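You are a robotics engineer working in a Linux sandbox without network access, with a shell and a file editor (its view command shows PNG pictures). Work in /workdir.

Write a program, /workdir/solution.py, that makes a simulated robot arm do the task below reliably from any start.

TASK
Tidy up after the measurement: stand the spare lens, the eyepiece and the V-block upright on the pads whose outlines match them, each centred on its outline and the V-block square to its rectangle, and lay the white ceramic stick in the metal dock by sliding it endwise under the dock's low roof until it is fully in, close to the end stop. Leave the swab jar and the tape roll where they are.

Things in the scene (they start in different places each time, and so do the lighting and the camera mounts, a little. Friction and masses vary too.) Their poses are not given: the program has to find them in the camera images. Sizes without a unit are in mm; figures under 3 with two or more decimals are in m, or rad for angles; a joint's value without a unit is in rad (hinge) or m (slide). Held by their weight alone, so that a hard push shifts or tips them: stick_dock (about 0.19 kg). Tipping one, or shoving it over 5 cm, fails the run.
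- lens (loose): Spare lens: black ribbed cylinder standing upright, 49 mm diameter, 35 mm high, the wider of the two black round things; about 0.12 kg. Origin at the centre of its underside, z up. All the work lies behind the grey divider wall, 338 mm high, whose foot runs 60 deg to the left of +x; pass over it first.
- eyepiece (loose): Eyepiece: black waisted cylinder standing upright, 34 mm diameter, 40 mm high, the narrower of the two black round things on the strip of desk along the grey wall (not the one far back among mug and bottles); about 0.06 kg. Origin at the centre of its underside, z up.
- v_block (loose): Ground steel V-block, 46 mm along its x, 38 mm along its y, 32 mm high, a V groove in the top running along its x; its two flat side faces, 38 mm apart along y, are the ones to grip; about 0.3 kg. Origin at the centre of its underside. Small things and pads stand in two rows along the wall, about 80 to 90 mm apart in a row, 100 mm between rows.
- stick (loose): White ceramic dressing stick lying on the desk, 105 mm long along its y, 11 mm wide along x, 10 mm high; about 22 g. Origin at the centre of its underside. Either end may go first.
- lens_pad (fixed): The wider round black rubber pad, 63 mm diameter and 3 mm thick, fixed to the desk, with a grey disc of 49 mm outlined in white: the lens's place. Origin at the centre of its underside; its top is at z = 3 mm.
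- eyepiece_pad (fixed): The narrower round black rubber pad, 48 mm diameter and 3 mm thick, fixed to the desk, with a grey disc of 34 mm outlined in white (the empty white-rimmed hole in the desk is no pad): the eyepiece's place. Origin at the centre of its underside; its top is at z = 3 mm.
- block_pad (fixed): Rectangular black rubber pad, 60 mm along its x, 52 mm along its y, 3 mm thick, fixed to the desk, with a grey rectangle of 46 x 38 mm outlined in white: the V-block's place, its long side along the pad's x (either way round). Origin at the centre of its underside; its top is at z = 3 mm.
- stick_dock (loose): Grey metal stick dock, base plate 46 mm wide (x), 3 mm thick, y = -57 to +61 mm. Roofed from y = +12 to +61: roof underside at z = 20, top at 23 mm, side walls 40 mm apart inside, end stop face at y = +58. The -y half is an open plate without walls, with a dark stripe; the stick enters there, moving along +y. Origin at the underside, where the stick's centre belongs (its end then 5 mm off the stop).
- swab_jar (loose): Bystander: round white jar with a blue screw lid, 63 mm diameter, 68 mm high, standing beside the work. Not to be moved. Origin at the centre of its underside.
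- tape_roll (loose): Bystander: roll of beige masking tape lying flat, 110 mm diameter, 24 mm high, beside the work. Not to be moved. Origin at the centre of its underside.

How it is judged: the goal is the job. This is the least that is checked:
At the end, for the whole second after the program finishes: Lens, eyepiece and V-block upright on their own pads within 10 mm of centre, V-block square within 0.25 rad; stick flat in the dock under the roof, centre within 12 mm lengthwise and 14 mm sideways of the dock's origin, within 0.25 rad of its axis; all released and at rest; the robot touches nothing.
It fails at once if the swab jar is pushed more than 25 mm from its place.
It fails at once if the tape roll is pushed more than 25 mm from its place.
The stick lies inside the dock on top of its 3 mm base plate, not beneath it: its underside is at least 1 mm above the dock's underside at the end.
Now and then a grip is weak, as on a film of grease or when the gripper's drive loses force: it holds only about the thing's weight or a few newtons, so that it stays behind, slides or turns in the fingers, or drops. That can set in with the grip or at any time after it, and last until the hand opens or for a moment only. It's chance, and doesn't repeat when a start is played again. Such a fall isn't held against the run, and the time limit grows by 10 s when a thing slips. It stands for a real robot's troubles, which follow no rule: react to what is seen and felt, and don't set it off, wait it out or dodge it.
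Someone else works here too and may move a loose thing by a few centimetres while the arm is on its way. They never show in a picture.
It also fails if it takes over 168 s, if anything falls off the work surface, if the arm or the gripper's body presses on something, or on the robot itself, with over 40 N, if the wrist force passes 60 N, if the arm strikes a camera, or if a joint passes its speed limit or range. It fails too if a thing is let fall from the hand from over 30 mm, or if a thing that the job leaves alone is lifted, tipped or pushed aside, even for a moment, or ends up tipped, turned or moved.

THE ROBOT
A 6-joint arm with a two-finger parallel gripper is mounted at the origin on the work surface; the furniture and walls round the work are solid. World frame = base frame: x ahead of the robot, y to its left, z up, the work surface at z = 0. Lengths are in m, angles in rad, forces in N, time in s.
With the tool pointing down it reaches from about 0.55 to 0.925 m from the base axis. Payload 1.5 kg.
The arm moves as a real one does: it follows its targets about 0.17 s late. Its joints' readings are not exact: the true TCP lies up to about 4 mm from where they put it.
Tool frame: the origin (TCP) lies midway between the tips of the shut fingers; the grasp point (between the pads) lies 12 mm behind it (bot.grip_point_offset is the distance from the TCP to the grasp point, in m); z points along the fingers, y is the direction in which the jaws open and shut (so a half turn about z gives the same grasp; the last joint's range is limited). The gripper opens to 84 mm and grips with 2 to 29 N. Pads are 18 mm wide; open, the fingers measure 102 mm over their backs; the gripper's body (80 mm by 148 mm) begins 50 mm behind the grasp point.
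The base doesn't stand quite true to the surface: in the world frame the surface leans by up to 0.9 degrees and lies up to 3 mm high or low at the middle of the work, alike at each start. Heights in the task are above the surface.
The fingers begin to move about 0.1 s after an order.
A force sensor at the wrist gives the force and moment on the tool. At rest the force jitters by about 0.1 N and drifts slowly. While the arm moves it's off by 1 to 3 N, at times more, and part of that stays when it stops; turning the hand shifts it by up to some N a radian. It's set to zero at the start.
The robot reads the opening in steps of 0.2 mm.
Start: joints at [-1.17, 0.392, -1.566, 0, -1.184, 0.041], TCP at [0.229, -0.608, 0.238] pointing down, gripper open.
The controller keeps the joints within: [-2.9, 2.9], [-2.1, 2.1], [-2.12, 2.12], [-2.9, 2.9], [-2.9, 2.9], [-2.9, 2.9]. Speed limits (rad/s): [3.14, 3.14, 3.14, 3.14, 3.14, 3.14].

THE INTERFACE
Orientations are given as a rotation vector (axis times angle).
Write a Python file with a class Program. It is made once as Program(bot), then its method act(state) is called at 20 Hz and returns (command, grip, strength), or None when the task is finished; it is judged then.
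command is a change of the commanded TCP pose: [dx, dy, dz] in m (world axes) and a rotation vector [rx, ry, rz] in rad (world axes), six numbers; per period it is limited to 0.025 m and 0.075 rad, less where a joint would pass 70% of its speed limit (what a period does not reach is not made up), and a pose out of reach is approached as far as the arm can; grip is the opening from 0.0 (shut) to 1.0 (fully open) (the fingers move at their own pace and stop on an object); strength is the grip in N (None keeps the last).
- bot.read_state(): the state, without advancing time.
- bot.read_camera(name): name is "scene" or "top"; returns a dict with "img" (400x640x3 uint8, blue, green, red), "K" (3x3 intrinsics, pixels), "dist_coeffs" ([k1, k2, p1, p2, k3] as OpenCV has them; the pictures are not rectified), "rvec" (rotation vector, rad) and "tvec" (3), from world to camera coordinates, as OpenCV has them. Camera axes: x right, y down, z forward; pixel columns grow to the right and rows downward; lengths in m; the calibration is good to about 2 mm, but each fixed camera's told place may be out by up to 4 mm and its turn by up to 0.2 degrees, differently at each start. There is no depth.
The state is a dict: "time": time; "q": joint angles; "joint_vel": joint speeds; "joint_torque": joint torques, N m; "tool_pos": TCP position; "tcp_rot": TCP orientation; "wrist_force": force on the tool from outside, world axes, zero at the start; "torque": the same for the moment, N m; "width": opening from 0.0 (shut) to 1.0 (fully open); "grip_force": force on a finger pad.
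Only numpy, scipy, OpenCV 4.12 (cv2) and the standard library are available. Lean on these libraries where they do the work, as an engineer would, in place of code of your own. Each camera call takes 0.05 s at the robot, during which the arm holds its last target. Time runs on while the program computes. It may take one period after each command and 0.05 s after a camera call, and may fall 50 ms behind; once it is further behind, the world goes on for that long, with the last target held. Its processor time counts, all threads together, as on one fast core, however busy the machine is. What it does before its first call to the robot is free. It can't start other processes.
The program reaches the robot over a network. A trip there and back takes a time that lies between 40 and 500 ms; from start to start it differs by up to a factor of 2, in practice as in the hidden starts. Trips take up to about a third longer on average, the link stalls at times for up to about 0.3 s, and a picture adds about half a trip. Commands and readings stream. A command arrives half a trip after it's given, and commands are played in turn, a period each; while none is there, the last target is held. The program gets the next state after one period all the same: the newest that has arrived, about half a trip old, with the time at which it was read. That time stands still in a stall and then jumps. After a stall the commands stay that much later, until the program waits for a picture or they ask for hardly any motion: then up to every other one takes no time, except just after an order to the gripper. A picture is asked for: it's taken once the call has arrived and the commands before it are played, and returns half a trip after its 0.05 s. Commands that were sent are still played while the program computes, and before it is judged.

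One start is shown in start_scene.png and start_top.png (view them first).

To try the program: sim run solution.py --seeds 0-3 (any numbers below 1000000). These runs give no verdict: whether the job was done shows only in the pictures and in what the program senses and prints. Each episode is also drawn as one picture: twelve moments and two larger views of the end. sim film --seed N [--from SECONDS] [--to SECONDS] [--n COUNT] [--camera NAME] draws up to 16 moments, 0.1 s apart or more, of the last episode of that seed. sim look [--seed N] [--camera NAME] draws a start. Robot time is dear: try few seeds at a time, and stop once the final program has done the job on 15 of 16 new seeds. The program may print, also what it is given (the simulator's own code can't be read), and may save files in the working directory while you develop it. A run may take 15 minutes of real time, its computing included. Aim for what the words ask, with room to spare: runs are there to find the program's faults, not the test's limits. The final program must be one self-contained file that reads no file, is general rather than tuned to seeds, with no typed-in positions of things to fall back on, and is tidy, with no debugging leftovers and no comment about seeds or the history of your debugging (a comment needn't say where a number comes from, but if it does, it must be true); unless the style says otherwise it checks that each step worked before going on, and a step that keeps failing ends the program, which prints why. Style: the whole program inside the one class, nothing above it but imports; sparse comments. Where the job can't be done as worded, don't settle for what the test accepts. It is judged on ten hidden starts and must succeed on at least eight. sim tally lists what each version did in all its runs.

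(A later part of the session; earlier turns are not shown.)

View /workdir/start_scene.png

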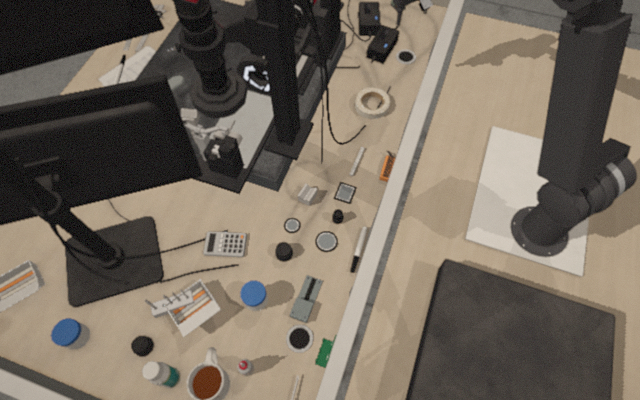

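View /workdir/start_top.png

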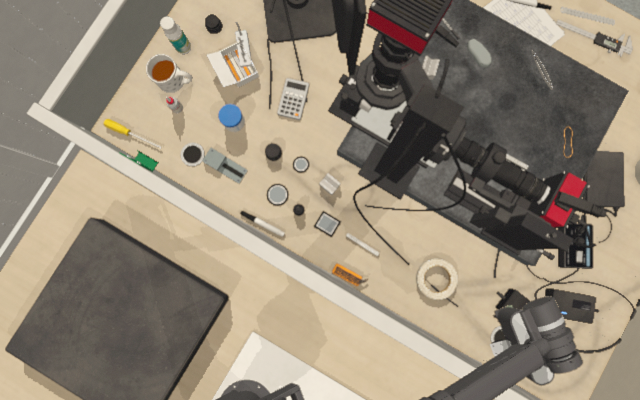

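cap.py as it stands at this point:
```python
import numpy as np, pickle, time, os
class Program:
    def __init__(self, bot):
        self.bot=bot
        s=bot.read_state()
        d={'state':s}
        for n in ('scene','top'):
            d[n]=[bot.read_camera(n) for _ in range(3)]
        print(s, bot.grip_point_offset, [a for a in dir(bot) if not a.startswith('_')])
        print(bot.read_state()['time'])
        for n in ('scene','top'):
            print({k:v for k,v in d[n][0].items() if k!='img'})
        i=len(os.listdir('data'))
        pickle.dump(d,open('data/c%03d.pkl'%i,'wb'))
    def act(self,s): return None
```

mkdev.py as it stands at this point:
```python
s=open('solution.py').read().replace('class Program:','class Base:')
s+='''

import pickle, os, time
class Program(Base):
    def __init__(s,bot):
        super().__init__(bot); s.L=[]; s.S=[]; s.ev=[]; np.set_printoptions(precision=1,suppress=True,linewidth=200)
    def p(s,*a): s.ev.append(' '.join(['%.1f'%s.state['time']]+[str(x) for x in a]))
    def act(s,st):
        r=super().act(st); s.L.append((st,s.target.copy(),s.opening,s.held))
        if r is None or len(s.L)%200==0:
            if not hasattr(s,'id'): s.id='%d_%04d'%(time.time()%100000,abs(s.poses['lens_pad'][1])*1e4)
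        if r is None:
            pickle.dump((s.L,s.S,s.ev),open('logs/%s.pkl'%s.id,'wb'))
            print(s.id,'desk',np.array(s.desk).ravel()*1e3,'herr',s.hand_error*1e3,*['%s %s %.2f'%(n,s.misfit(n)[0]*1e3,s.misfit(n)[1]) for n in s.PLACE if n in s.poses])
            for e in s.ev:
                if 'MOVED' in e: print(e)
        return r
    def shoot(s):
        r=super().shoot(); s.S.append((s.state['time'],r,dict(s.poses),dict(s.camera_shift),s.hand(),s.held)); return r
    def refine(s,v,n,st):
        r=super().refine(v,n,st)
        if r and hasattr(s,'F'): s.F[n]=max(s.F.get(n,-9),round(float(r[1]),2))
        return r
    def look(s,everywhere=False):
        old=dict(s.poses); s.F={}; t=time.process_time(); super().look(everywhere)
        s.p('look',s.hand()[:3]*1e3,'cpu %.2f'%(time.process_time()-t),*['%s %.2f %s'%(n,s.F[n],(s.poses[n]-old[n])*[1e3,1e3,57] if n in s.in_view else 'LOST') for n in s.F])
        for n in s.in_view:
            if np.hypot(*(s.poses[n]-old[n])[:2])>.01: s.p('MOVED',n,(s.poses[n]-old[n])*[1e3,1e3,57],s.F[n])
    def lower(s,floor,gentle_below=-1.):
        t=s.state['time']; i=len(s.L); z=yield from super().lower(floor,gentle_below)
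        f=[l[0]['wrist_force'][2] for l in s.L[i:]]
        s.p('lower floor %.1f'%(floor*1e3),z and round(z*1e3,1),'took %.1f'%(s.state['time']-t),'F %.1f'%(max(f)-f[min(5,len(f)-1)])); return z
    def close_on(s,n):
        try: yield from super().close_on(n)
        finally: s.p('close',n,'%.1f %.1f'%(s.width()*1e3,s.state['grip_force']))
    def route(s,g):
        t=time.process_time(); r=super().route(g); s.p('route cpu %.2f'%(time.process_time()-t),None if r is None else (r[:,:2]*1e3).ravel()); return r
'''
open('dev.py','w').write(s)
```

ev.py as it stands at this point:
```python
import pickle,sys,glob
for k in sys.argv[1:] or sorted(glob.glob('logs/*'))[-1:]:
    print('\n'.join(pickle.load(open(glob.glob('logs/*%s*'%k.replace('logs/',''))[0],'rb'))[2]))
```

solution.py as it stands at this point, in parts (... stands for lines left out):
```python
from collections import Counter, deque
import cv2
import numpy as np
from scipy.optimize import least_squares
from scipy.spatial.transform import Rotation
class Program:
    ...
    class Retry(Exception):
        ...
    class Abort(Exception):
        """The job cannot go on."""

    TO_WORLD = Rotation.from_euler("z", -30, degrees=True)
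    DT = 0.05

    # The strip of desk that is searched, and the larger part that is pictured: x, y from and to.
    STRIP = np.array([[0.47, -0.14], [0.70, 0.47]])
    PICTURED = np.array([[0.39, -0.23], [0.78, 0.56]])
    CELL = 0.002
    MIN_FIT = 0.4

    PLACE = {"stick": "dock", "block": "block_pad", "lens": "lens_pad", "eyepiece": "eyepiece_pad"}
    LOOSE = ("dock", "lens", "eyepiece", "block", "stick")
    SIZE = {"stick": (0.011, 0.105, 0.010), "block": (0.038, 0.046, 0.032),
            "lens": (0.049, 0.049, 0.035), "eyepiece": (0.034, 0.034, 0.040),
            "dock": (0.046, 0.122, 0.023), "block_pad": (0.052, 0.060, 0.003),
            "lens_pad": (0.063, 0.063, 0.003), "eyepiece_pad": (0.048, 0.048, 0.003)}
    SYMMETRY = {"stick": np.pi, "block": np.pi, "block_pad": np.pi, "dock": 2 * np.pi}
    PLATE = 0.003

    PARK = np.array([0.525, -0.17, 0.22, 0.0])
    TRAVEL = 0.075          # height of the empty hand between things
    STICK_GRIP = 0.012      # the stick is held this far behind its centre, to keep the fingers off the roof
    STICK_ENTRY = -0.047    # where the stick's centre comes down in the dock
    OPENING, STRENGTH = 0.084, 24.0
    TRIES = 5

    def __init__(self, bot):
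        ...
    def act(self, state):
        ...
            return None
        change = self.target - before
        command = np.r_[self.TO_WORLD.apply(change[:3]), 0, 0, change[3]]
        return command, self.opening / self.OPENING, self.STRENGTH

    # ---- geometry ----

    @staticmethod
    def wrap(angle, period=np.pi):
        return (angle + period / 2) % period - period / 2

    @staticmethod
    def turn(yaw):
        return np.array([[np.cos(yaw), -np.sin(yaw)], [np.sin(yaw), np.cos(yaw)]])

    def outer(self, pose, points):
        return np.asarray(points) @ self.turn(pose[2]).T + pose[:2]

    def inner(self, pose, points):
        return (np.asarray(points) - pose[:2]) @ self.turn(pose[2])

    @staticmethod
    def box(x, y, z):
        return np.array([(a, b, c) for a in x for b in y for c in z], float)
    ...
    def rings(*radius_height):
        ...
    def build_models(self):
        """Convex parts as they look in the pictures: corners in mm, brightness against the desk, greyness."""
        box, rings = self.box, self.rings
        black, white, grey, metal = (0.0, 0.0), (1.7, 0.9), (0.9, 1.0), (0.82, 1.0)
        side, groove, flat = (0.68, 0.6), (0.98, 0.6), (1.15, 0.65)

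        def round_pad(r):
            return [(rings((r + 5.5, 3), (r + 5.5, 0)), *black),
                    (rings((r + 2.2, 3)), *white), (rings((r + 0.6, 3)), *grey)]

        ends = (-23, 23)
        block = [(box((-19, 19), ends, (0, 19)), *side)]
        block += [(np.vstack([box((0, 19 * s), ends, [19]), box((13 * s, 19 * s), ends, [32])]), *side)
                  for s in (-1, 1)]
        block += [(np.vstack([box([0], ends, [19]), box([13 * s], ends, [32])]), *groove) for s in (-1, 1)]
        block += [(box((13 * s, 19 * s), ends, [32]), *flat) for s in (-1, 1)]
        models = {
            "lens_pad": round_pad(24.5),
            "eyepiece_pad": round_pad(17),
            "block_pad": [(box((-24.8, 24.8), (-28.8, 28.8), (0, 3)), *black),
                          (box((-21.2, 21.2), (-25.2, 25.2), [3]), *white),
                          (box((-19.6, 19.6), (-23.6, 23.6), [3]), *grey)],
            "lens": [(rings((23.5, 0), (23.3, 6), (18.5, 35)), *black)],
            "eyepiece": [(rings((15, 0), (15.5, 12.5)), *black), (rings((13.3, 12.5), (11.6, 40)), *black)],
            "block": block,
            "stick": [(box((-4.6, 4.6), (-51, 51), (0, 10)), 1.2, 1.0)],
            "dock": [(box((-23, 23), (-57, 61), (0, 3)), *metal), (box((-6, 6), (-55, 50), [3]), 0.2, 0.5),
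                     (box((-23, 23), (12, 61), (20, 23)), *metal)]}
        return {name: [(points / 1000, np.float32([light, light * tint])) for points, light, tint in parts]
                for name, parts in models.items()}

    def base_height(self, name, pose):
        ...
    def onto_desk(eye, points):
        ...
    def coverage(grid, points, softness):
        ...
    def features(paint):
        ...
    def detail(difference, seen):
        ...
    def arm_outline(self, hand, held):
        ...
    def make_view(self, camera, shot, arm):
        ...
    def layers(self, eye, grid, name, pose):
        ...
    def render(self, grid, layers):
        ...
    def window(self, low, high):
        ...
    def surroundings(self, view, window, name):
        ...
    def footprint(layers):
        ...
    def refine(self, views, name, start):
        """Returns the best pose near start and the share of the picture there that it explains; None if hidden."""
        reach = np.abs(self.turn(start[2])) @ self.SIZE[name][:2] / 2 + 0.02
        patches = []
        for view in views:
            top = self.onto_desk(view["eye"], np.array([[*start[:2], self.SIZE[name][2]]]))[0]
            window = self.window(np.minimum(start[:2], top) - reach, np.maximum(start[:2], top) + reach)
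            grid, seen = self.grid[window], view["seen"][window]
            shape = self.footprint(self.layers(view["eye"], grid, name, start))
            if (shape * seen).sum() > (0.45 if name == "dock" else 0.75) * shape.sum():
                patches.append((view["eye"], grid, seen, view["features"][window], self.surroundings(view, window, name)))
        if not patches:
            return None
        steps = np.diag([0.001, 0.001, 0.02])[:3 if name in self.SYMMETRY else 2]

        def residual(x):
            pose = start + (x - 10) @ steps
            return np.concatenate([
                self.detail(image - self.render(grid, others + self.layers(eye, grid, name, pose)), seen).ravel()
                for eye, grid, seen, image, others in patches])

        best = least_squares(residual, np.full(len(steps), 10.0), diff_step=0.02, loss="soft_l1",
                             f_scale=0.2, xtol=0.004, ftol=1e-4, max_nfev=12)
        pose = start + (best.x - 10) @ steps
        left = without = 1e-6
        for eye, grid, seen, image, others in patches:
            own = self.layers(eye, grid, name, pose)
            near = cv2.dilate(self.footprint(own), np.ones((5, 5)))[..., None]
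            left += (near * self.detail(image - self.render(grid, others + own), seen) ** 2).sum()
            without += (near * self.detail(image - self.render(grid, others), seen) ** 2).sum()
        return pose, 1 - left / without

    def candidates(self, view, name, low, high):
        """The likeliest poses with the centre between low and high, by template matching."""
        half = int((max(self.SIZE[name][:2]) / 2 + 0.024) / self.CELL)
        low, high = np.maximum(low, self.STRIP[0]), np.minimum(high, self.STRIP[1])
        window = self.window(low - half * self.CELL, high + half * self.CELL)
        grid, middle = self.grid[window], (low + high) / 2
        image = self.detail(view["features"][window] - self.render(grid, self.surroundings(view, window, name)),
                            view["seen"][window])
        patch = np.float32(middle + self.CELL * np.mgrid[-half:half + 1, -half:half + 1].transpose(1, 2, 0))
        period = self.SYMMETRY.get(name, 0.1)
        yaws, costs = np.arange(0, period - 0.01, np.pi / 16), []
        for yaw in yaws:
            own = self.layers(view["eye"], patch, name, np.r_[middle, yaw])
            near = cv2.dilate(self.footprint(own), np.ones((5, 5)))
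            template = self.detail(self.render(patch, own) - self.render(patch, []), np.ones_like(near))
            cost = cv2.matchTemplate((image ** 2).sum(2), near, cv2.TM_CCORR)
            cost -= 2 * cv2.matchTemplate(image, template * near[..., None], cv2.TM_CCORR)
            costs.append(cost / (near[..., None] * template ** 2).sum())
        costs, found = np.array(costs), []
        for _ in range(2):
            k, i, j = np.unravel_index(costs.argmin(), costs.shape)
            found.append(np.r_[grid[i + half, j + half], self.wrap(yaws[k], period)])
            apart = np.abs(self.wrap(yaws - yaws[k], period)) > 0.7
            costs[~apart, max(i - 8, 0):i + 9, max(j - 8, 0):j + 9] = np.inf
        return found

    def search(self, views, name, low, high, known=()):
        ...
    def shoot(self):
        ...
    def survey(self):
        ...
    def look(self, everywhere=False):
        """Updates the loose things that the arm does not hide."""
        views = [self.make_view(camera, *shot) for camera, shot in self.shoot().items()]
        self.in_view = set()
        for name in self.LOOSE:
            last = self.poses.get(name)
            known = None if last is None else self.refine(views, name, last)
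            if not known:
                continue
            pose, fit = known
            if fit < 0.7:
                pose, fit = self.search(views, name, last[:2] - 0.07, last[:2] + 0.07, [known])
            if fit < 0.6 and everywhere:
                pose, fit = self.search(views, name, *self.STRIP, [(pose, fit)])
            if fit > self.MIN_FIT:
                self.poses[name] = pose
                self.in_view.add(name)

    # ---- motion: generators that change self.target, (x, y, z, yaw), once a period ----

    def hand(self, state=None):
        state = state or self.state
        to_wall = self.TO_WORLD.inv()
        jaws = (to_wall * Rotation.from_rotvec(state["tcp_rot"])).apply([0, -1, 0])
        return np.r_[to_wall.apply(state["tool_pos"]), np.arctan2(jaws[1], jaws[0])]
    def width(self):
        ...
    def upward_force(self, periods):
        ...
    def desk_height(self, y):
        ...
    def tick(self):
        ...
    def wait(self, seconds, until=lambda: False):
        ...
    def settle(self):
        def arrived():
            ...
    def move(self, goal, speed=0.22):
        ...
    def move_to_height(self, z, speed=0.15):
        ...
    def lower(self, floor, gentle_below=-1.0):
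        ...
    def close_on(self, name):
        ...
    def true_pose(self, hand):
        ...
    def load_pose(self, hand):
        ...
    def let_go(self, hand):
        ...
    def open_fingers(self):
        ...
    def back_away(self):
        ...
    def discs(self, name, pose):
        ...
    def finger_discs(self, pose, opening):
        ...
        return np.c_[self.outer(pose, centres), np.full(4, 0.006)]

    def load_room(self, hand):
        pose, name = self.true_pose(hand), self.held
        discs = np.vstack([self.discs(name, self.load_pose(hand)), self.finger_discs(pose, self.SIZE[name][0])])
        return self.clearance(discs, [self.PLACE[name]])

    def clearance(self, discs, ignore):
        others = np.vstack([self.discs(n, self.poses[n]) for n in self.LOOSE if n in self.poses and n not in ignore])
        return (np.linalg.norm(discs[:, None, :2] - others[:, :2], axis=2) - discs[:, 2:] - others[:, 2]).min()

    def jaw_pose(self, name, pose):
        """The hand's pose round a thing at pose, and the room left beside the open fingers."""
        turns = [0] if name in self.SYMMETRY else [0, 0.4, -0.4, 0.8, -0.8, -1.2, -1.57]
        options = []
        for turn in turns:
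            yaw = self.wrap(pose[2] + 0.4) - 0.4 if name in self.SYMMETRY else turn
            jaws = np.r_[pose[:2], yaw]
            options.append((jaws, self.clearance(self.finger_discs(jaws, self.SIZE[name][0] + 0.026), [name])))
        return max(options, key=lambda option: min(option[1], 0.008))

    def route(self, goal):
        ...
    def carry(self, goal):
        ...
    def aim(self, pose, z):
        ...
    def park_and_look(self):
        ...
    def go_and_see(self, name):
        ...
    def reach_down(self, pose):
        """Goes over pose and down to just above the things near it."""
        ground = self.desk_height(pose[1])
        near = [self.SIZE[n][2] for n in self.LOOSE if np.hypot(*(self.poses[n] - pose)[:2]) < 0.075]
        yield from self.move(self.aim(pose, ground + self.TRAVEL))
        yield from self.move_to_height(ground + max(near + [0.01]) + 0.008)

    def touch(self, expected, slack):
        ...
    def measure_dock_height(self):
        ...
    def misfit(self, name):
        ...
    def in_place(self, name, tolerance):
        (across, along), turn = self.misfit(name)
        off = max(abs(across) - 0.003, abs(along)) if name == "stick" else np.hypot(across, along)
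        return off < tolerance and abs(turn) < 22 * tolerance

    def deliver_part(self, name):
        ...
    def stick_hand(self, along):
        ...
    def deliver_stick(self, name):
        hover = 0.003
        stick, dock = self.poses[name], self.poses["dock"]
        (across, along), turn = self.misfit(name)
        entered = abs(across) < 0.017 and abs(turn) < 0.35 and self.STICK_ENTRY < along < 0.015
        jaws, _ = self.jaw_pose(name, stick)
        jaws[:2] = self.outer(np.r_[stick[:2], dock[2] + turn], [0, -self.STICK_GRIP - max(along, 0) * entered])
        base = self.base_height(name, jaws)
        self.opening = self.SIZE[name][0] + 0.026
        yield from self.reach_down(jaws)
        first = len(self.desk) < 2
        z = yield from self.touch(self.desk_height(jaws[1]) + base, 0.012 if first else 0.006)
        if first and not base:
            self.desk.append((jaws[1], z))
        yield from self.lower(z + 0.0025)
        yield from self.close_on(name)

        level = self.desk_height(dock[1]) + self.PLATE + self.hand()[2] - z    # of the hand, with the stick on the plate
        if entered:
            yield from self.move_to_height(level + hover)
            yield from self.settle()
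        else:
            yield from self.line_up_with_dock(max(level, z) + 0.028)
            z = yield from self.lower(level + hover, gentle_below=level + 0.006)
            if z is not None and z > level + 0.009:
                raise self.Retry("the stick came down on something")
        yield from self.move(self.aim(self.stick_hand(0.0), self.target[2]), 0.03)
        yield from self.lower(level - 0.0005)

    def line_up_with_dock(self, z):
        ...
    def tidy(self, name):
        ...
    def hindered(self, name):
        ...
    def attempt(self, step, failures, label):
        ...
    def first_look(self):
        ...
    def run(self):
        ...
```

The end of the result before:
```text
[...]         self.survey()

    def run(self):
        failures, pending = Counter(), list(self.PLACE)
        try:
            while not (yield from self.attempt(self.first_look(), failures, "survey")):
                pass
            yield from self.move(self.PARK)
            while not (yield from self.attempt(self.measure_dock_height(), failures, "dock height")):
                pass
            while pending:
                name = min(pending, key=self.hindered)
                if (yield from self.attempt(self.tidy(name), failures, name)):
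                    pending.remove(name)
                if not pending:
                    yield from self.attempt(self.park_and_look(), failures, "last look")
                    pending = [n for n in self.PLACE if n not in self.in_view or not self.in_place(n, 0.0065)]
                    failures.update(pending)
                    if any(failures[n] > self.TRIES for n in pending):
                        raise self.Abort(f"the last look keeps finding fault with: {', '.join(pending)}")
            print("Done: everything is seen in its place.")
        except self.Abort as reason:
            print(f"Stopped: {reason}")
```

```bash
cd /workdir; python3 - <<'E'
s=open('solution.py').read()
def rep(a,b):
    global s
    assert s.count(a)==1,(s.count(a),a); s=s.replace(a,b)
def between(a,b,new):
    global s
    i=s.index(a); j=s.index(b,i); s=s[:i]+new+s[j:]
between('        left = without = 1e-6','    def candidates','''        sums = np.full(3, 1e-6)
        for eye, grid, seen, image, others in patches:
            own = self.layers(eye, grid, name, pose)
            near = cv2.dilate(self.footprint(own), np.ones((5, 5)))[..., None]
            differences = (image - self.render(grid, others + own), image - self.render(grid, others),
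                           self.render(grid, own) - self.render(grid, []))
            sums += [(near * self.detail(d, seen) ** 2).sum() for d in differences]
        left, left_without, contrast = sums
        self.dbg = (1 - left / contrast, 1 - left / left_without)
        return pose, min(1 - left / contrast, 1.5 * (1 - left / left_without))

''')
rep('''            "block": block,
''','''            "block": block,
            "jar": [(rings((30, 0), (30, 55)), 0.7, 0.6), (rings((31, 55), (31, 68)), 0.72, 3.0)],
''')
rep('LOOSE = ("dock", "lens",','LOOSE = ("jar", "dock", "lens",')
rep('''"lens_pad": (0.063, 0.063, 0.003), "eyepiece_pad": (0.048, 0.048, 0.003)}''','''"lens_pad": (0.063, 0.063, 0.003), "eyepiece_pad": (0.048, 0.048, 0.003), "jar": (0.063, 0.063, 0.068)}''')
open('solution.py','w').write(s)
E
cat > t6.py <<'E'
import pickle,glob,numpy as np,cv2
from multiprocessing import Pool
from solution import Program
np.set_printoptions(precision=2,suppress=True,linewidth=220)
class Bot:
    def __init__(s,d): s.d=d
    def read_camera(s,n): return s.d[n][0]
def one(i):
    d=pickle.load(open('data/c%03d.pkl'%i,'rb')); P=Program(Bot(d)); P.state=d['state']; P.survey(); out=''
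    V=[P.make_view(c,*s) for c,s in P.shoot().items()]
    out+='%d true '%i+' '.join('%s %.2f'%(n,P.refine(V,n,P.poses[n])[1]) for n in P.LOOSE)+' jar %s\n   false'%(P.poses['jar'][:2]*1e3)
    for n in P.LOOSE[1:]:
        for vs in (V[:1],V):
            W=[]
            for v in vs:
                m=cv2.dilate(P.footprint(P.layers(v['eye'],P.grid,n,P.poses[n])),np.ones((5,5)))[...,None]
                W.append(dict(v,features=np.float32(v['features']*(1-m))))
            p,f=P.search(W,n,*P.STRIP); out+=' %s %.2f(%d,%d)'%(n[:3],f,p[0]*1e3,p[1]*1e3)
    return out
if __name__=='__main__':
    print('\n'.join(Pool(4).map(one,range(12))))
E
OPENBLAS_NUM_THREADS=1 python3 t6.py
cat > t7.py <<'E'
import pickle,sys,glob,numpy as np
from solution import Program
np.set_printoptions(precision=1,suppress=True,linewidth=250)
for k in sys.argv[1:]:
  L,S,ev=pickle.load(open(glob.glob('logs/*%s*'%k)[0],'rb')); P=Program(None)
  for i in range(1,len(S)):
    t,shots,poses,sh,hand,held=S[i]; P.camera_shift=sh; P.poses=dict(poses); o='%.0f'%t
    V=[P.make_view(c,*s) for c,s in shots.items()]
    for n in P.LOOSE[1:]:
      if n in poses:
        for c,v in zip('st',V):
          r=P.refine([v],n,poses[n])
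          if r: o+=' | %s%s %.2f/%.2f %s'%(n[:2],c,*P.dbg,(r[0]-poses[n])[:2]*1e3)
    print(o)
E
OPENBLAS_NUM_THREADS=1 python3 t7.py 25374
```

```text
0 true jar 0.94 dock 0.92 lens 0.83 eyepiece 0.78 block 0.88 stick 0.96 jar [676.75 436.99]
   false doc -3.28(495,220) doc -2.77(701,102) len 0.01(688,436) len 0.00(684,439) eye -1.73(646,443) eye -1.95(646,444) blo -3.74(628,130) blo -2.84(628,130) sti -0.33(510,398) sti 0.54(509,452)
1 true jar 0.95 dock 0.92 lens 0.91 eyepiece 0.87 block 0.93 stick 0.97 jar [653.79 449.83]
   false doc -3.72(472,178) doc -2.96(465,179) len 0.56(654,436) len 0.14(650,442) eye -49.22(638,116) eye -61.22(636,118) blo -8.14(633,219) blo -8.08(633,217) sti 0.60(512,454) sti 0.59(512,452)
2 true jar 0.90 dock 0.93 lens 0.83 eyepiece 0.83 block 0.86 stick 0.96 jar [657.64 442.75]
   false doc -2.35(706,68) doc -2.27(705,334) len 0.04(666,445) len 0.05(667,444) eye -41.75(528,232) eye -59.20(527,233) blo -1.16(534,-1) blo -1.60(535,-1) sti -0.39(550,-36) sti -0.34(550,-37)
3 true jar 0.95 dock 0.91 lens 0.91 eyepiece 0.88 block 0.93 stick 0.98 jar [654.   441.93]
   false doc -2.24(466,176) doc -2.62(466,177) len 0.03(651,434) len 0.00(651,438) eye 0.00(643,433) eye 0.00(643,433) blo -5.61(518,232) blo -6.90(519,230) sti -0.43(547,-41) sti -0.31(483,466)
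4 true jar 0.88 dock 0.85 lens 0.79 eyepiece 0.77 block 0.78 stick 0.96 jar [653.39 445.2 ]
   false doc -11.38(640,326) doc -16.75(638,334) len -16.43(672,-9) len -2.71(661,462) eye -27.29(638,126) eye -28.96(638,127) blo -5.79(533,228) blo -0.02(529,-15) sti -0.43(539,-52) sti -0.62(542,-52)
5 true jar 0.90 dock 0.88 lens 0.87 eyepiece 0.87 block 0.85 stick 0.98 jar [663.79 439.77]
   false doc -3.75(492,218) doc -2.15(705,328) len -23.22(627,126) len -5.93(673,457) eye -18.55(515,76) eye -3.33(534,27) blo -5.39(528,160) blo -0.03(534,-9) sti -0.29(551,-44) sti -0.11(549,-44)
6 true jar 0.89 dock 0.91 lens 0.88 eyepiece 0.85 block 0.91 stick 0.95 jar [675.02 443.1 ]
   false doc -5.47(498,220) doc -5.19(498,220) len -25.97(516,72) len -9.64(686,462) eye -0.19(658,444) eye 0.03(660,448) blo -4.51(534,231) blo -5.50(536,224) sti -0.81(483,466) sti 0.53(530,459)
7 true jar 0.89 dock 0.91 lens 0.90 eyepiece 0.87 block 0.83 stick 0.94 jar [641.76 442.09]
   false doc -2.50(474,208) doc -3.05(474,210) len -12.04(640,128) len -3.01(668,-9) eye -22.77(528,65) eye -9.66(597,224) blo -6.37(524,69) blo -4.96(525,69) sti -0.82(480,467) sti 0.58(511,451)
8 true jar 0.89 dock 0.91 lens 0.79 eyepiece 0.75 block 0.79 stick 0.94 jar [658.95 445.45]
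   false doc -0.76(461,174) doc -2.29(473,174) len -19.03(683,104) len -7.88(671,462) eye -23.32(637,308) eye -28.66(638,307) blo -5.25(538,229) blo -4.50(538,228) sti -0.64(453,191) sti -1.07(537,402)
9 true jar 0.91 dock 0.89 lens 0.83 eyepiece 0.78 block 0.83 stick 0.95 jar [644.71 449.34]
   false doc -1.77(470,214) doc -2.00(467,215) len -6.28(621,-21) len -3.92(621,-21) eye -3.74(614,443) eye -2.67(615,442) blo -3.39(625,303) blo -6.22(626,297) sti -0.94(537,410) sti 0.57(510,454)
10 true jar 0.96 dock 0.93 lens 0.90 eyepiece 0.83 block 0.93 stick 0.95 jar [654.38 430.19]
   false doc -3.24(474,208) doc -3.04(467,178) len 0.05(660,412) len 0.00(656,428) eye 0.00(645,418) eye -0.00(645,419) blo -3.81(633,210) blo -3.93(634,205) sti -1.37(541,402) sti 0.47(531,459)
11 true jar 0.94 dock 0.88 lens 0.82 eyepiece 0.83 block 0.87 stick 0.97 jar [645.02 435.57]
   false doc -2.00(700,100) doc -1.44(707,87) len 0.00(652,432) len 0.01(649,430) eye -45.71(528,65) eye -6.15(616,80) blo -6.99(528,65) blo -6.16(528,65) sti 0.68(508,446) sti 0.62(507,447)
7 | dos 0.94/0.95 [ 0.1 -0.4] | let 0.87/0.87 [ 0.1 -0.3] | eyt 0.84/0.84 [ 0.  -0.2] | stt 0.99/0.99 [-0.   0.3]
17 | dos 0.95/0.95 [-0.3 -0.1] | dot 0.89/0.91 [-0.3  0.3] | les 0.93/0.93 [-0.2  0.5] | let 0.87/0.87 [-0. -0.] | eys 0.91/0.91 [-0.   0.3] | eyt 0.83/0.83 [-0. -0.] | bls 0.97/0.97 [-0.1 -0.1] | blt 0.89/0.92 [0.2 0.2] | sts 0.95/0.94 [ 0.  -0.6]
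31 | dos 0.95/0.95 [ 0.  -0.5] | let 0.88/0.88 [ 0.1 -0.3] | eyt 0.85/0.85 [ 0.  -0.1]
40 | dos 0.93/0.92 [ 0.2 -0.2] | let 0.88/0.88 [-0. -0.] | eyt 0.84/0.84 [0. 0.] | sts 0.95/0.96 [-0.6  1.2]
42 | dos 0.94/0.93 [-0.2  1.1] | les 0.63/0.42 [0.2 0.2] | let 0.72/0.59 [0.1 0.2] | eyt 0.87/0.86 [-0.  -0.1] | bls 0.92/0.92 [-0.1 -0.3] | sts 0.95/0.96 [-0.1 -0.9]
55 | dos 0.95/0.94 [-0.1 -0.1] | dot 0.92/0.92 [-0.2  1. ] | les 0.90/0.89 [-0.3  0.2] | eys 0.65/0.42 [-0.1  0.6] | eyt 0.54/0.22 [ 0.4 -0.1] | bls 0.84/0.79 [-1.2  1.3] | sts 0.96/0.96 [ 0.  -0.1] | stt 0.97/0.97 [0.2 0.4]
57 | dos 0.94/0.93 [ 0.1 -0.1] | dot 0.92/0.92 [-0.  -0.2] | les 0.75/0.68 [-0.  -0.1] | bls 0.86/0.82 [-0.4  0.4] | blt 0.63/0.45 [ 0.9 -1.7] | sts 0.96/0.96 [-0.1  0. ] | stt 0.96/0.97 [0.1 0.5]
70 | dos 0.94/0.93 [0.1 0.1] | dot 0.88/0.89 [-0.1  1. ] | les 0.32/0.77 [1.6 3.1] | eyt 0.74/0.69 [0. 0.] | bls 0.84/0.81 [-0.7  0.5] | sts 0.96/0.96 [-0.1 -0.3]
73 | dos 0.94/0.93 [-0.  -0.2] | dot 0.92/0.92 [-0.1 -0.2] | les 0.47/0.83 [-0. -0.] | let -0.04/0.68 [ 0.4 -0.4] | eys 0.74/0.69 [0.1 0.2] | bls 0.86/0.81 [0.1 0. ] | blt 0.70/0.52 [ 1.3 -3.3] | sts 0.96/0.96 [-0.   0.1] | stt 0.96/0.97 [0.2 0.5]
87 | dos 0.95/0.94 [ 0.1 -0. ] | dot 0.91/0.91 [-0. -0.] | les 0.48/0.83 [-0.1  0. ] | eys 0.23/0.64 [1.  1.1] | bls 0.87/0.82 [-0.2  0.3] | sts 0.96/0.97 [-0.1 -0.3] | stt 0.96/0.97 [0.1 0.3]
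90 | dos 0.95/0.94 [0.1 0. ] | dot 0.92/0.92 [-0.1  0.1] | les 0.46/0.83 [0. 0.] | let 0.03/0.70 [ 0.3 -0.3] | eys 0.27/0.69 [-0.  0.] | eyt 0.19/0.68 [1.4 0.3] | bls 0.84/0.80 [-0.3  0.3] | blt 0.73/0.51 [ 1.  -1.8] | sts 0.97/0.97 [-0.1 -0.5] | stt 0.96/0.97 [0.1 0. ]
```

```bash
cd /workdir; python3 - <<'E'
s=open('solution.py').read()
def rep(a,b):
    global s
    assert s.count(a)==1,(s.count(a),a); s=s.replace(a,b)
def between(a,b,new):
    global s
    i=s.index(a); j=s.index(b,i); s=s[:i]+new+s[j:]
between('        sums = np.full(3, 1e-6)','    def candidates','''        if not self.possible(name, pose):
            return pose, -1.0
        sums = np.full(3, 1e-6)
        for eye, grid, seen, image, others in patches:
            own = self.layers(eye, grid, name, pose)
            near = cv2.dilate(self.footprint(own), np.ones((5, 5)))[..., None]
            painted = self.render(grid, others + own)
            differences = image - painted, image - self.render(grid, others), painted - self.render(grid, [])
            sums += [(near * self.detail(d, seen) ** 2).sum() for d in differences]
        left, left_without, contrast = sums
        self.dbg = (1 - left / contrast, 1 - left / left_without)
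        return pose, min(1 - left / contrast, 2 * (1 - left / left_without))

    def possible(self, name, pose):
        """False for a pose off the strip, or inside the jar or the dock's walls."""
        if np.any(pose[:2] < self.STRIP[0]) or np.any(pose[:2] > self.STRIP[1]):
            return False
        solids = [n for n in ("jar", "dock") if n in self.poses and name in self.PLACE]
        if name == "stick" and "dock" in solids and self.in_lane(pose):
            return True
        return all(self.gap(self.discs(name, pose), self.discs(n, self.poses[n])) > -0.006 for n in solids)

    def in_lane(self, stick):
        dock = self.poses["dock"]
        across, along = self.inner(dock, stick[:2])
        return abs(across) < 0.018 and abs(self.wrap(stick[2] - dock[2])) < 0.45 and self.STICK_ENTRY < along < 0.01

''')
rep('the share of the picture there that it explains; None if hidden."""','its fit, from 1 down to 0 and below; None if the arm hides it."""')
between('    def clearance(self','    def jaw_pose','''    @staticmethod
    def gap(discs, others):
        return (np.linalg.norm(discs[:, None, :2] - others[:, :2], axis=2) - discs[:, 2:] - others[:, 2]).min()

    def clearance(self, discs, ignore):
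        return min(self.gap(discs, self.discs(n, self.poses[n])) for n in self.LOOSE if n in self.poses and n not in ignore)

''')
rep('''        (across, along), turn = self.misfit(name)
        entered = abs(across) < 0.017 and abs(turn) < 0.35 and self.STICK_ENTRY < along < 0.015
''','''        (_, along), turn = self.misfit(name)
        entered = self.in_lane(stick)
''')
between('            pose, fit = known\n','    # ---- motion','''            pose, fit = known
            if fit < 0.7:
                pose, fit = self.search(views, name, last[:2] - 0.07, last[:2] + 0.07, [known])
            if fit < self.MIN_FIT and everywhere:
                pose, fit = self.search(views, name, *self.STRIP)
            if fit > (self.MIN_FIT if pose is None or np.hypot(*(pose - last)[:2]) < 0.08 else 0.65):
                self.poses[name] = pose
                self.in_view.add(name)

''')
rep('STRIP = np.array([[0.47, -0.14], [0.70, 0.47]])','STRIP = np.array([[0.47, -0.14], [0.70, 0.48]])')
rep('TRAVEL = 0.075 ','TRAVEL = 0.078 ')
rep('''        yield from self.move_to_height(ground + max(near + [0.01]) + 0.008)''','''        yield from self.move_to_height(ground + max(near + [0.01]) + 0.008)''')
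rep('''        near = [self.SIZE[n][2] for n in self.LOOSE if np.hypot(*(self.poses[n] - pose)[:2]) < 0.075]
''','''        near = [self.SIZE[n][2] for n in self.LOOSE if self.gap(np.array([[*pose[:2], 0.05]]), self.discs(n, self.poses[n])) < 0]
''')
rep('''            yield from self.line_up_with_dock(max(level, z) + 0.028)
            z = yield from self.lower(level + hover, gentle_below=level + 0.006)
            if z is not None and z > level + 0.009:
                raise self.Retry("the stick came down on something")
''','''            above = max(level, z) + 0.028
            yield from self.line_up_with_dock(above)
            for further_back in (0.015, 0.03, None):
                z = yield from self.lower(level + hover, gentle_below=level + 0.006)
                if z is None or z < level + 0.011:
                    break
                if not further_back:
                    raise self.Retry("the stick comes down on something in front of the dock")
                yield from self.move_to_height(above + 0.005)
                yield from self.settle()
                yield from self.move(self.aim(self.stick_hand(self.STICK_ENTRY - further_back), above + 0.005))
''')
open('solution.py','w').write(s)
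s=open('mkdev.py').read()
s=s.replace('''        if r is None or len(s.L)%200==0:
            if not hasattr(s,'id'): s.id='%d_%04d'%(time.time()%100000,abs(s.poses['lens_pad'][1])*1e4)
        if r is None:
            pickle.dump((s.L,s.S,s.ev),open('logs/%s.pkl'%s.id,'wb'))
''','''        if len(s.L)==20: s.id='%d_%04d'%(time.time()%100000,abs(s.poses['lens_pad'][1])*1e4); print(s.id)
        if len(s.L)>=20 and len(s.L)%20==0: open('logs/%s.txt'%s.id,'w').write('\\\\n'.join(s.ev))
        if r is None:
            pickle.dump((s.L,s.S,s.ev),open('logs/%s.pkl'%s.id,'wb'))
''').replace("print(s.id,'desk'","print('desk'")
open('mkdev.py','w').write(s)
E
sed -i "s#'logs/\*%s\*'%k.replace('logs/','')#'logs/*%s*.pkl'%k#" ev.py; sed -i "s#'logs/\*%s\*'#'logs/*%s*.pkl'#" t7.py shots.py
OPENBLAS_NUM_THREADS=1 python3 t6.py | grep false;  OPENBLAS_NUM_THREADS=1 python3 t7.py 25374 | tail -6;python3 mkdev.py; grep -n "join(s.ev)" dev.py
```

```text
   false doc -4.38(495,220) doc -1.00(701,102) len -1.00(688,436) len -1.00(684,439) eye -1.00(646,443) eye -1.00(646,444) blo -1.00(522,388) blo -1.00(521,392) sti -0.44(510,398) sti -0.93(510,398)
   false doc -5.02(472,176) doc -1.00(465,178) len -1.00(653,436) len -1.00(650,442) eye -66.85(637,118) eye -82.95(636,118) blo -10.92(633,218) blo -10.91(633,217) sti -1.00(512,454) sti -1.00(467,135)
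   false doc -1.00(706,68) doc -1.00(704,70) len -1.00(666,445) len -1.00(667,444) eye -56.41(528,232) eye -79.54(527,233) blo -1.00(534,-1) blo -1.00(535,-1) sti -0.46(550,-36) sti -0.20(473,476)
   false doc -1.00(466,176) doc -1.00(466,177) len -1.00(651,434) len -1.00(651,438) eye -1.00(642,435) eye -1.00(642,435) blo -7.94(519,232) blo -9.28(519,230) sti 0.12(471,471) sti -0.14(475,470)
   false doc -15.11(640,326) doc -22.31(638,334) len -21.86(672,-9) len -1.00(660,462) eye -36.20(638,126) eye -38.53(638,127) blo -7.73(533,228) blo -1.00(529,-15) sti -0.51(540,-52) sti -0.83(542,-52)
   false doc -4.97(492,218) doc -1.00(705,328) len -32.54(627,126) len -1.00(673,457) eye -25.82(515,76) eye -4.78(534,26) blo -1.00(533,-33) blo -1.00(535,-33) sti -0.33(550,-44) sti -0.12(549,-44)
   false doc -7.29(498,220) doc -6.94(498,220) len -34.91(516,72) len -1.00(684,464) eye -1.00(658,445) eye -1.00(660,448) blo -1.00(523,395) blo -1.00(523,396) sti -1.00(526,406) sti -1.00(530,459)
   false doc -3.33(474,208) doc -4.08(474,210) len -16.20(640,128) len -4.01(668,-9) eye -30.68(528,65) eye -13.00(597,224) blo -8.52(524,69) blo -6.62(525,69) sti -1.00(464,138) sti -0.92(480,466)
   false doc -1.00(463,202) doc -3.06(473,174) len -25.38(683,104) len -1.00(671,464) eye -31.20(637,308) eye -38.20(638,307) blo -1.00(468,342) blo -1.00(467,342) sti -1.00(466,-55) sti -1.00(466,-55)
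   false doc -1.00(465,184) doc -1.00(466,185) len -8.40(621,-21) len -5.23(621,-21) eye -1.00(614,443) eye -1.00(615,442) blo -1.00(519,404) blo -1.00(519,404) sti -1.00(465,-60) sti -1.00(465,-58)
   false doc -4.32(474,208) doc -1.00(468,209) len -1.00(660,412) len -1.00(656,428) eye -1.00(652,409) eye -1.00(644,419) blo -5.08(633,210) blo -1.00(468,353) sti -1.00(459,191) sti -1.00(476,474)
   false doc -1.00(701,100) doc -1.00(705,100) len -1.00(652,432) len -1.00(649,430) eye -61.54(528,65) eye -8.21(616,80) blo -9.46(528,65) blo -8.28(528,65) sti -1.00(527,459) sti -1.00(530,459)
55 | dos 0.94/0.94 [-0.1 -0.1] | dot 0.91/0.92 [-0.2  1. ] | les 0.90/0.89 [-0.3  0.2] | eys 0.65/0.42 [-0.1  0.6] | eyt 0.54/0.21 [ 0.4 -0.1] | bls 0.89/0.79 [-1.2  1.3] | sts 0.96/0.96 [ 0.  -0.1] | stt 0.97/0.97 [0.2 0.4]
57 | dos 0.93/0.93 [ 0.1 -0.1] | dot 0.91/0.92 [-0.  -0.2] | les 0.75/0.69 [-0.  -0.1] | bls 0.91/0.82 [-0.4  0.4] | blt 0.78/0.48 [ 0.9 -1.6] | sts 0.96/0.96 [-0.1  0. ] | stt 0.97/0.97 [0.1 0.5]
70 | dos 0.93/0.93 [0.1 0.1] | dot 0.87/0.89 [-0.1  1. ] | les 0.54/0.77 [1.6 3.1] | eyt 0.74/0.70 [0. 0.] | bls 0.90/0.81 [-0.7  0.5] | sts 0.96/0.96 [-0.1 -0.3]
73 | dos 0.94/0.93 [-0.  -0.2] | dot 0.91/0.92 [-0.1 -0.2] | les 0.64/0.83 [-0. -0.] | let 0.50/0.69 [ 0.4 -0.4] | eys 0.75/0.69 [0.1 0.2] | bls 0.91/0.82 [ 0.1 -0. ] | blt 0.84/0.54 [ 1.3 -3.3] | sts 0.96/0.97 [-0.   0.1] | stt 0.97/0.97 [0.2 0.4]
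87 | dos 0.94/0.94 [ 0.1 -0. ] | dot 0.91/0.92 [-0. -0.] | les 0.65/0.83 [-0.1  0. ] | eys 0.56/0.64 [1. 1.] | bls 0.91/0.82 [-0.2  0.3] | sts 0.97/0.97 [-0.1 -0.3] | stt 0.96/0.97 [0.1 0.2]
90 | dos 0.94/0.94 [0.1 0. ] | dot 0.91/0.92 [-0.1  0.1] | les 0.63/0.83 [0. 0.] | let 0.52/0.70 [ 0.3 -0.3] | eys 0.59/0.69 [-0. -0.] | eyt 0.59/0.68 [1.4 0.3] | bls 0.90/0.80 [-0.2  0.3] | blt 0.84/0.52 [ 1.  -1.8] | sts 0.97/0.97 [-0.1 -0.5] | stt 0.97/0.97 [0.1 0. ]
778:        if len(s.L)>=20 and len(s.L)%20==0: open('logs/%s.txt'%s.id,'w').write('\n'.join(s.ev))
```

```bash
cd /workdir; wc -l solution.py; cat > t8.py <<'E'
import pickle,sys,glob,numpy as np,cv2
from solution import Program
rows=[]
for k in sys.argv[1:]:
  L,S,ev=pickle.load(open(glob.glob('logs/*%s*.pkl'%k)[0],'rb')); P=Program(None)
  t,shots,poses,sh,hand,held=S[-1]; P.camera_shift=sh; P.poses=poses
  for cam in('scene','top'):
    v=P.make_view(cam,*shots[cam]); r=[]
    for n in('lens','eyepiece','block'):
      c=P.poses[n][:2]; w=P.window(c-[.044,.052],c+[.05,.05]); m=P.render(P.grid[w],P.surroundings(v,w,None))[:44,:48]; f=v['features'][w][:44,:48]
      r.append(np.vstack([np.hstack([np.clip((a[...,0]+1.3)*150,0,255) for a in(f,m)]),np.hstack([np.clip((a[...,1]+.2)*200,0,255) for a in(f,m)])]))
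    rows.append(np.hstack(r).astype(np.uint8))
cv2.imwrite('o.png',cv2.resize(np.vstack(rows),None,fx=5,fy=5,interpolation=cv2.INTER_CUBIC))
E
python3 t8.py 25374
```

View /workdir/o.png

```text
767 solution.py
```

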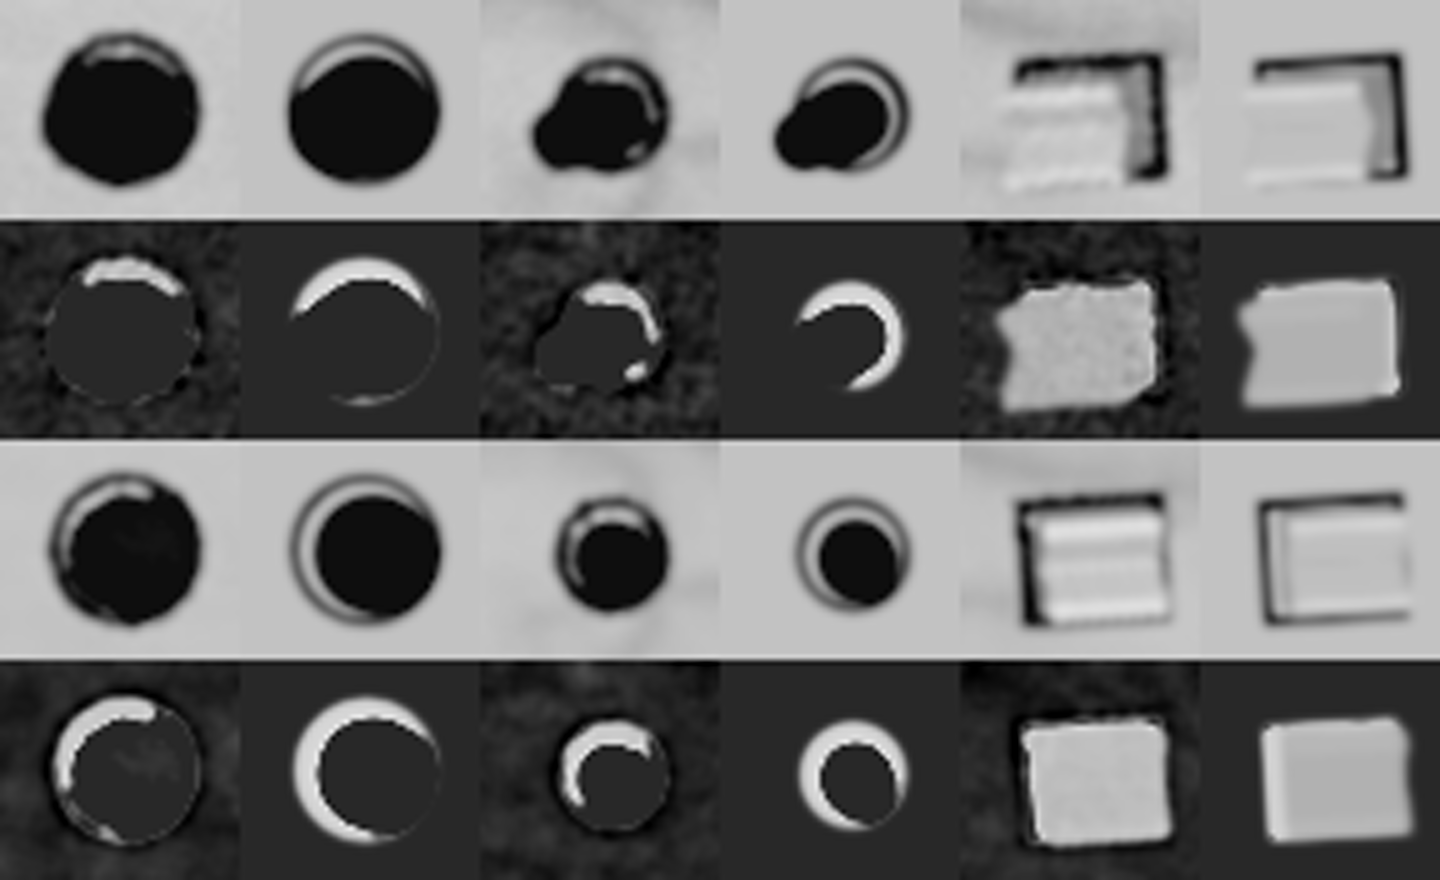

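```bash
cd /workdir; cat > t9.py <<'E'
import pickle,glob,sys,numpy as np,cv2
from scipy.optimize import least_squares
from solution import Program
np.set_printoptions(precision=2,suppress=True,linewidth=200)
class Bot:
    def __init__(s,d): s.d=d
    def read_camera(s,n): return s.d[n][0]
S=[]
for i in (0,3,6,8,11):
    d=pickle.load(open('data/c%03d.pkl'%i,'rb')); P=Program(Bot(d)); P.state=d['state']; P.survey()
    S.append((P,[P.make_view(c,*s) for c,s in P.shoot().items()],1))
ks=sys.argv[1:]
for k in ks:
    L,SS,ev=pickle.load(open(glob.glob('logs/*%s*.pkl'%k)[0],'rb')); P=Program(None)
    t,shots,poses,sh,hand,held=SS[-1]; P.camera_shift=sh; P.poses=poses
    S.append((P,[P.make_view(c,*s) for c,s in shots.items()],max(1,(5/len(ks))**.5)))
rings,box=Program.rings,Program.box
def models(p):
    o,w,g,W,G,K,l0,l1,e0,e1,e2,sd,gr,fl,ch,K2=p
    black=(K,.5)
    rp=lambda r:[(rings((r+o,3),(r+o,0)),*black),(rings((r+w,3)),W,.9),(rings((r+g,3)),G,1)]
    rc=lambda m,z:box((-19-m,19+m),(-23-m,23+m),z); ends=(-23,23)
    b=[(box((-19,19),ends,(0,19)),sd,ch)]+[(np.vstack([box((0,19*s),ends,[19]),box((13*s,19*s),ends,[32])]),sd,ch) for s in(-1,1)]
    b+=[(np.vstack([box([0],ends,[19]),box([13*s],ends,[32])]),gr,ch) for s in(-1,1)]+[(box((13*s,19*s),ends,[32]),fl,ch) for s in(-1,1)]
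    m={'lens_pad':rp(24.5),'eyepiece_pad':rp(17),'block_pad':[(rc(o,(0,3)),*black),(rc(w,[3]),W,.9),(rc(g,[3]),G,1)],
      'lens':[(rings((l0,0),(l0,6),(l1,35)),K2,.5)],'eyepiece':[(rings((e0,0),(e0,12.5)),K2,.5),(rings((e1,12.5),(e2,40)),K2,.5)],'block':b}
    return {n:[(q/1000,np.float32([l,l*t])) for q,l,t in f] for n,f in m.items()}
p=np.array([5.8,1.5,-.5,1.3,.85,.05,23.5,18.5,15.5,13.3,11.6,.6,.98,1.15,.65,.0])
sc=np.array([1,1,1,.2,.1,.1,1,1,1,1,1,.1,.1,.1,.1,.1])
def setm(p):
    m=models(p)
    for P,*_ in S: P.faces.update(m)
for it in range(3):
    setm(p); W=[]
    for P,V,wt in S:
        o=[]
        for n in('lens','eyepiece','block')+(('lens_pad','eyepiece_pad','block_pad') if P.bot else ()):
            P.poses[n],f=P.refine(V,n,P.poses[n]); o.append(f)
            for v in V:
                c=P.poses[n][:2]; W.append((P,v,P.window(c-.05,c+.045),wt))
        if it!=1: print(np.array(o),[ (P.misfit(n)[0]*1e3) for n in('lens','eyepiece','block') if not P.bot])
    def res(x):
        setm(p+(x-10)*sc)
        return np.concatenate([wt*P.detail(v['features'][w]-P.render(P.grid[w],P.surroundings(v,w,None)),v['seen'][w]).ravel() for P,v,w,wt in W]+[(x-10)*.3])
    if it<2: p=p+(least_squares(res,np.full(len(p),10.),diff_step=.01,max_nfev=8,x_scale=.2).x-10)*sc; print(p)
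E
time OPENBLAS_NUM_THREADS=1 python3 t9.py 25374
```

```text
[0.83 0.77 0.89 0.9  0.88 0.89] []
[0.9  0.85 0.95 0.9  0.88 0.91] []
[0.89 0.85 0.92 0.92 0.92 0.91] []
[0.78 0.75 0.82 0.85 0.84 0.84] []
[0.82 0.81 0.88 0.89 0.87 0.88] []
[0.74 0.74 0.95] [array([1.45, 1.41]), array([1.13, 0.84]), array([0.  , 0.11])]
[ 5.68  2.1  -1.99  1.14  0.79  0.01 24.54 19.42 16.39 14.22 12.3   0.56  1.04  1.33  0.69  0.14]
[ 5.69  2.11 -2.17  1.14  0.79  0.01 24.6  19.4  16.44 14.24 12.26  0.56  1.04  1.34  0.69  0.14]
[0.77 0.69 0.92 0.94 0.9  0.91] []
[0.83 0.76 0.96 0.94 0.93 0.95] []
[0.84 0.77 0.94 0.95 0.95 0.94] []
[0.65 0.64 0.85 0.88 0.89 0.89] []
[0.79 0.76 0.9  0.94 0.92 0.93] []
[0.8  0.77 0.94] [array([1.55, 1.17]), array([1.16, 0.59]), array([-0.4 ,  0.38])]

real	0m33.461s
user	0m32.296s
sys	0m1.144s
```

```bash
cd /workdir; python3 - <<'E'
s=open('solution.py').read()
def between(a,b,new):
    global s
    i=s.index(a); j=s.index(b,i); s=s[:i]+new+s[j:]
between('        black, white, grey, metal','        ends = (-23','''        rubber, white, grey = (0.0, 0.0), (1.14, 0.9), (0.8, 1.0)
        black, metal = (0.1, 0.2), (0.82, 1.0)
        side, groove, flat = (0.56, 0.7), (1.04, 0.7), (1.3, 0.7)
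        marking = ((5.7, (0, 3), rubber), (2.1, [3], white), (-2, [3], grey))

        def round_pad(r):
            return [(rings(*[(r + rim, z) for z in heights]), *colour) for rim, heights, colour in marking]

''')
between('            "block_pad": [(box','            "block": block','''            "block_pad": [(box((-19 - rim, 19 + rim), (-23 - rim, 23 + rim), heights), *colour)
                          for rim, heights, colour in marking],
            "lens": [(rings((24.3, 0), (24.3, 6), (19.2, 35)), *black)],
            "eyepiece": [(rings((16.2, 0), (16.2, 12.5)), *black), (rings((14, 12.5), (12.1, 40)), *black)],
''')
open('solution.py','w').write(s)
E
OPENBLAS_NUM_THREADS=1 python3 t6.py | cut -c1-260;  OPENBLAS_NUM_THREADS=1 python3 t7.py 25374 | tail -2;python3 mkdev.py; sim run dev.py --seeds 1-3
```

```text
0 true jar 0.94 dock 0.92 lens 0.81 eyepiece 0.75 block 0.92 stick 0.96 jar [676.74 436.98]
   false doc -1.00(709,66) doc -1.00(707,69) len -1.00(687,436) len -1.00(683,438) eye -1.00(647,444) eye -1.00(647,444) blo -1.00(522,388) blo -1.00(521,390) sti -0.45(510,396) sti -0.86(510,398)
1 true jar 0.95 dock 0.92 lens 0.87 eyepiece 0.87 block 0.95 stick 0.97 jar [653.78 449.82]
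   false doc -4.94(472,178) doc -1.00(465,179) len -1.00(654,437) len -1.00(650,442) eye -51.70(637,118) eye -50.98(635,118) blo -21.80(635,216) blo -14.06(633,217) sti -1.00(512,453) sti -1.00(467,135)
2 true jar 0.90 dock 0.93 lens 0.82 eyepiece 0.79 block 0.89 stick 0.96 jar [657.65 442.74]
   false doc -1.00(706,68) doc -1.00(704,70) len -1.00(664,446) len -1.00(666,444) eye -37.16(528,232) eye -25.41(588,124) blo -1.00(534,-1) blo -1.00(535,-1) sti -0.48(550,-37) sti -0.20(473,476)
3 true jar 0.95 dock 0.91 lens 0.87 eyepiece 0.81 block 0.96 stick 0.98 jar [653.99 441.91]
   false doc -1.00(702,70) doc -1.00(701,71) len -1.00(652,434) len -1.00(652,441) eye 0.00(633,112) eye 0.00(633,112) blo -1.00(660,445) blo -1.00(659,445) sti 0.12(471,471) sti -0.14(475,470)
4 true jar 0.88 dock 0.85 lens 0.74 eyepiece 0.72 block 0.86 stick 0.96 jar [653.38 445.17]
   false doc -4.63(695,326) doc -1.00(704,329) len -18.33(671,-9) len -1.00(660,461) eye -20.67(638,126) eye 0.00(630,208) blo -11.77(534,226) blo -1.00(529,-15) sti -0.51(541,-52) sti -0.26(481,468)
5 true jar 0.90 dock 0.88 lens 0.81 eyepiece 0.84 block 0.90 stick 0.98 jar [663.8  439.78]
   false doc -4.74(492,218) doc -1.00(705,328) len -20.26(666,-11) len -1.00(675,451) eye 0.00(522,234) eye -0.00(522,234) blo -1.00(534,-38) blo -1.00(535,-37) sti -0.33(550,-44) sti -0.11(549,-44)
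6 true jar 0.90 dock 0.91 lens 0.89 eyepiece 0.83 block 0.94 stick 0.95 jar [675.   443.09]
   false doc -7.47(498,218) doc -7.25(498,218) len -38.73(517,71) len -1.00(685,461) eye -1.00(662,448) eye -1.00(662,451) blo -1.00(523,392) blo -1.00(523,395) sti -1.00(526,408) sti -1.00(530,459)
7 true jar 0.89 dock 0.91 lens 0.85 eyepiece 0.88 block 0.90 stick 0.94 jar [641.74 442.09]
   false doc -3.22(474,210) doc -3.89(474,212) len -18.13(668,-7) len -3.76(667,-7) eye -36.40(534,158) eye -0.00(527,228) blo -16.96(526,67) blo -11.28(526,68) sti -1.00(465,137) sti -0.92(480,466)
8 true jar 0.89 dock 0.91 lens 0.74 eyepiece 0.72 block 0.85 stick 0.94 jar [658.95 445.46]
   false doc -1.00(463,202) doc -3.08(473,174) len -30.30(682,106) len -1.00(669,463) eye -27.31(589,124) eye -28.18(588,124) blo -1.00(468,342) blo -1.00(467,342) sti -1.00(466,-55) sti -1.00(466,-55)
9 true jar 0.91 dock 0.89 lens 0.80 eyepiece 0.78 block 0.89 stick 0.95 jar [644.7  449.32]
   false doc -1.00(467,184) doc -1.00(466,185) len -8.17(620,-21) len -3.45(618,-18) eye -0.00(522,236) eye -0.00(522,236) blo -1.00(517,399) blo -1.00(519,400) sti -1.00(465,-60) sti -1.00(465,-58)
10 true jar 0.96 dock 0.93 lens 0.87 eyepiece 0.83 block 0.95 stick 0.95 jar [654.38 430.19]
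   false doc -3.93(470,181) doc -1.00(468,209) len -1.00(661,413) len -1.00(654,429) eye -1.00(654,408) eye 0.00(528,75) blo -9.88(634,206) blo -1.00(468,353) sti -1.00(458,191) sti -1.00(476,474)
11 true jar 0.94 dock 0.88 lens 0.81 eyepiece 0.79 block 0.90 stick 0.97 jar [645.01 435.57]
   false doc -1.00(468,184) doc -1.00(704,100) len -1.00(652,432) len -1.00(649,431) eye -35.45(542,228) eye -8.38(616,80) blo -5.31(528,70) blo -1.00(519,394) sti -1.00(527,459) sti -1.00(530,459)
87 | dos 0.94/0.94 [ 0.1 -0. ] | dot 0.91/0.92 [-0. -0.] | les 0.82/0.93 [-0.5 -1.7] | eys 0.68/0.81 [0.9 0.7] | bls 0.95/0.88 [ 0.7 -0.7] | sts 0.97/0.97 [-0.1 -0.3] | stt 0.96/0.97 [0.1 0.2]
90 | dos 0.94/0.94 [0.1 0. ] | dot 0.91/0.92 [-0.1  0.1] | les 0.82/0.93 [-0.4 -1.8] | let 0.75/0.88 [-0.  -1.7] | eys 0.77/0.87 [-0.2 -0.3] | eyt 0.79/0.85 [1.1 0.1] | bls 0.95/0.88 [ 0.8 -0.8] | blt 0.95/0.83 [ 1.2 -1.8] | sts 0.97/0.97 [-0.1 -0.5] | stt 0.97/0.97 [0.1 0. ]
seed 1: ran (92.09 s, 4.67 s of it while the program computed)
  peaks (forces smoothed over 0.04 s; joint_speed as a share of its limit): {'wrist_N': 15.01, 'joint_speed': 0.53}
  printed:
    26217_2970
    Done: everything is seen in its place.
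    desk [365.9   0.2 -59.4  -4.3] herr [-1. -0.] stick [-0.5 -1.3] 0.00 block [-0.3  0.8] -0.02 lens [-1.3  0.7] 0.00 eyepiece [0.1 1.4] 0.00
seed 2: ran (88.67 s, 4.9 s of it while the program computed)
  peaks (forces smoothed over 0.04 s; joint_speed as a share of its limit): {'wrist_N': 27.7, 'joint_speed': 0.53}; upsets: ['lens was moved 19 mm at 15.2 s']
  printed:
    26217_1202
    Done: everything is seen in its place.
    desk [-64.1  -4.4 383.4   0.4] herr [0.2 0. ] stick [1.  0.7] -0.01 block [ 0.1 -0.7] 0.01 lens [-0.4  1.2] 0.00 eyepiece [0.2 1.3] 0.00
    28.7 MOVED lens [19.   0.5  0. ] 0.79
seed 3: ran (95.7 s, 5.11 s of it while the program computed)
  peaks (forces smoothed over 0.04 s; joint_speed as a share of its limit): {'wrist_N': 14.41, 'joint_speed': 0.53}; upsets: ['lens was moved 25 mm at 5.5 s']
  printed:
    26218_0694
    Done: everything is seen in its place.
    desk [-69.8  -4.5 380.5   0.5] herr [2.8 0.1] stick [ 2.5 -1.8] 0.05 block [ 0.4 -1.4] 0.00 lens [3.9 0.6] 0.00 eyepiece [-0.8  0.8] 0.00
    6.1 MOVED lens [-21.9  12.    0. ] 0.84
seed 1 drawn, picture: /workdir/pics/film_21_1.png
seed 2 drawn, picture: /workdir/pics/film_21_2.png
seed 3 drawn, picture: /workdir/pics/film_21_3.png
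3 run
```

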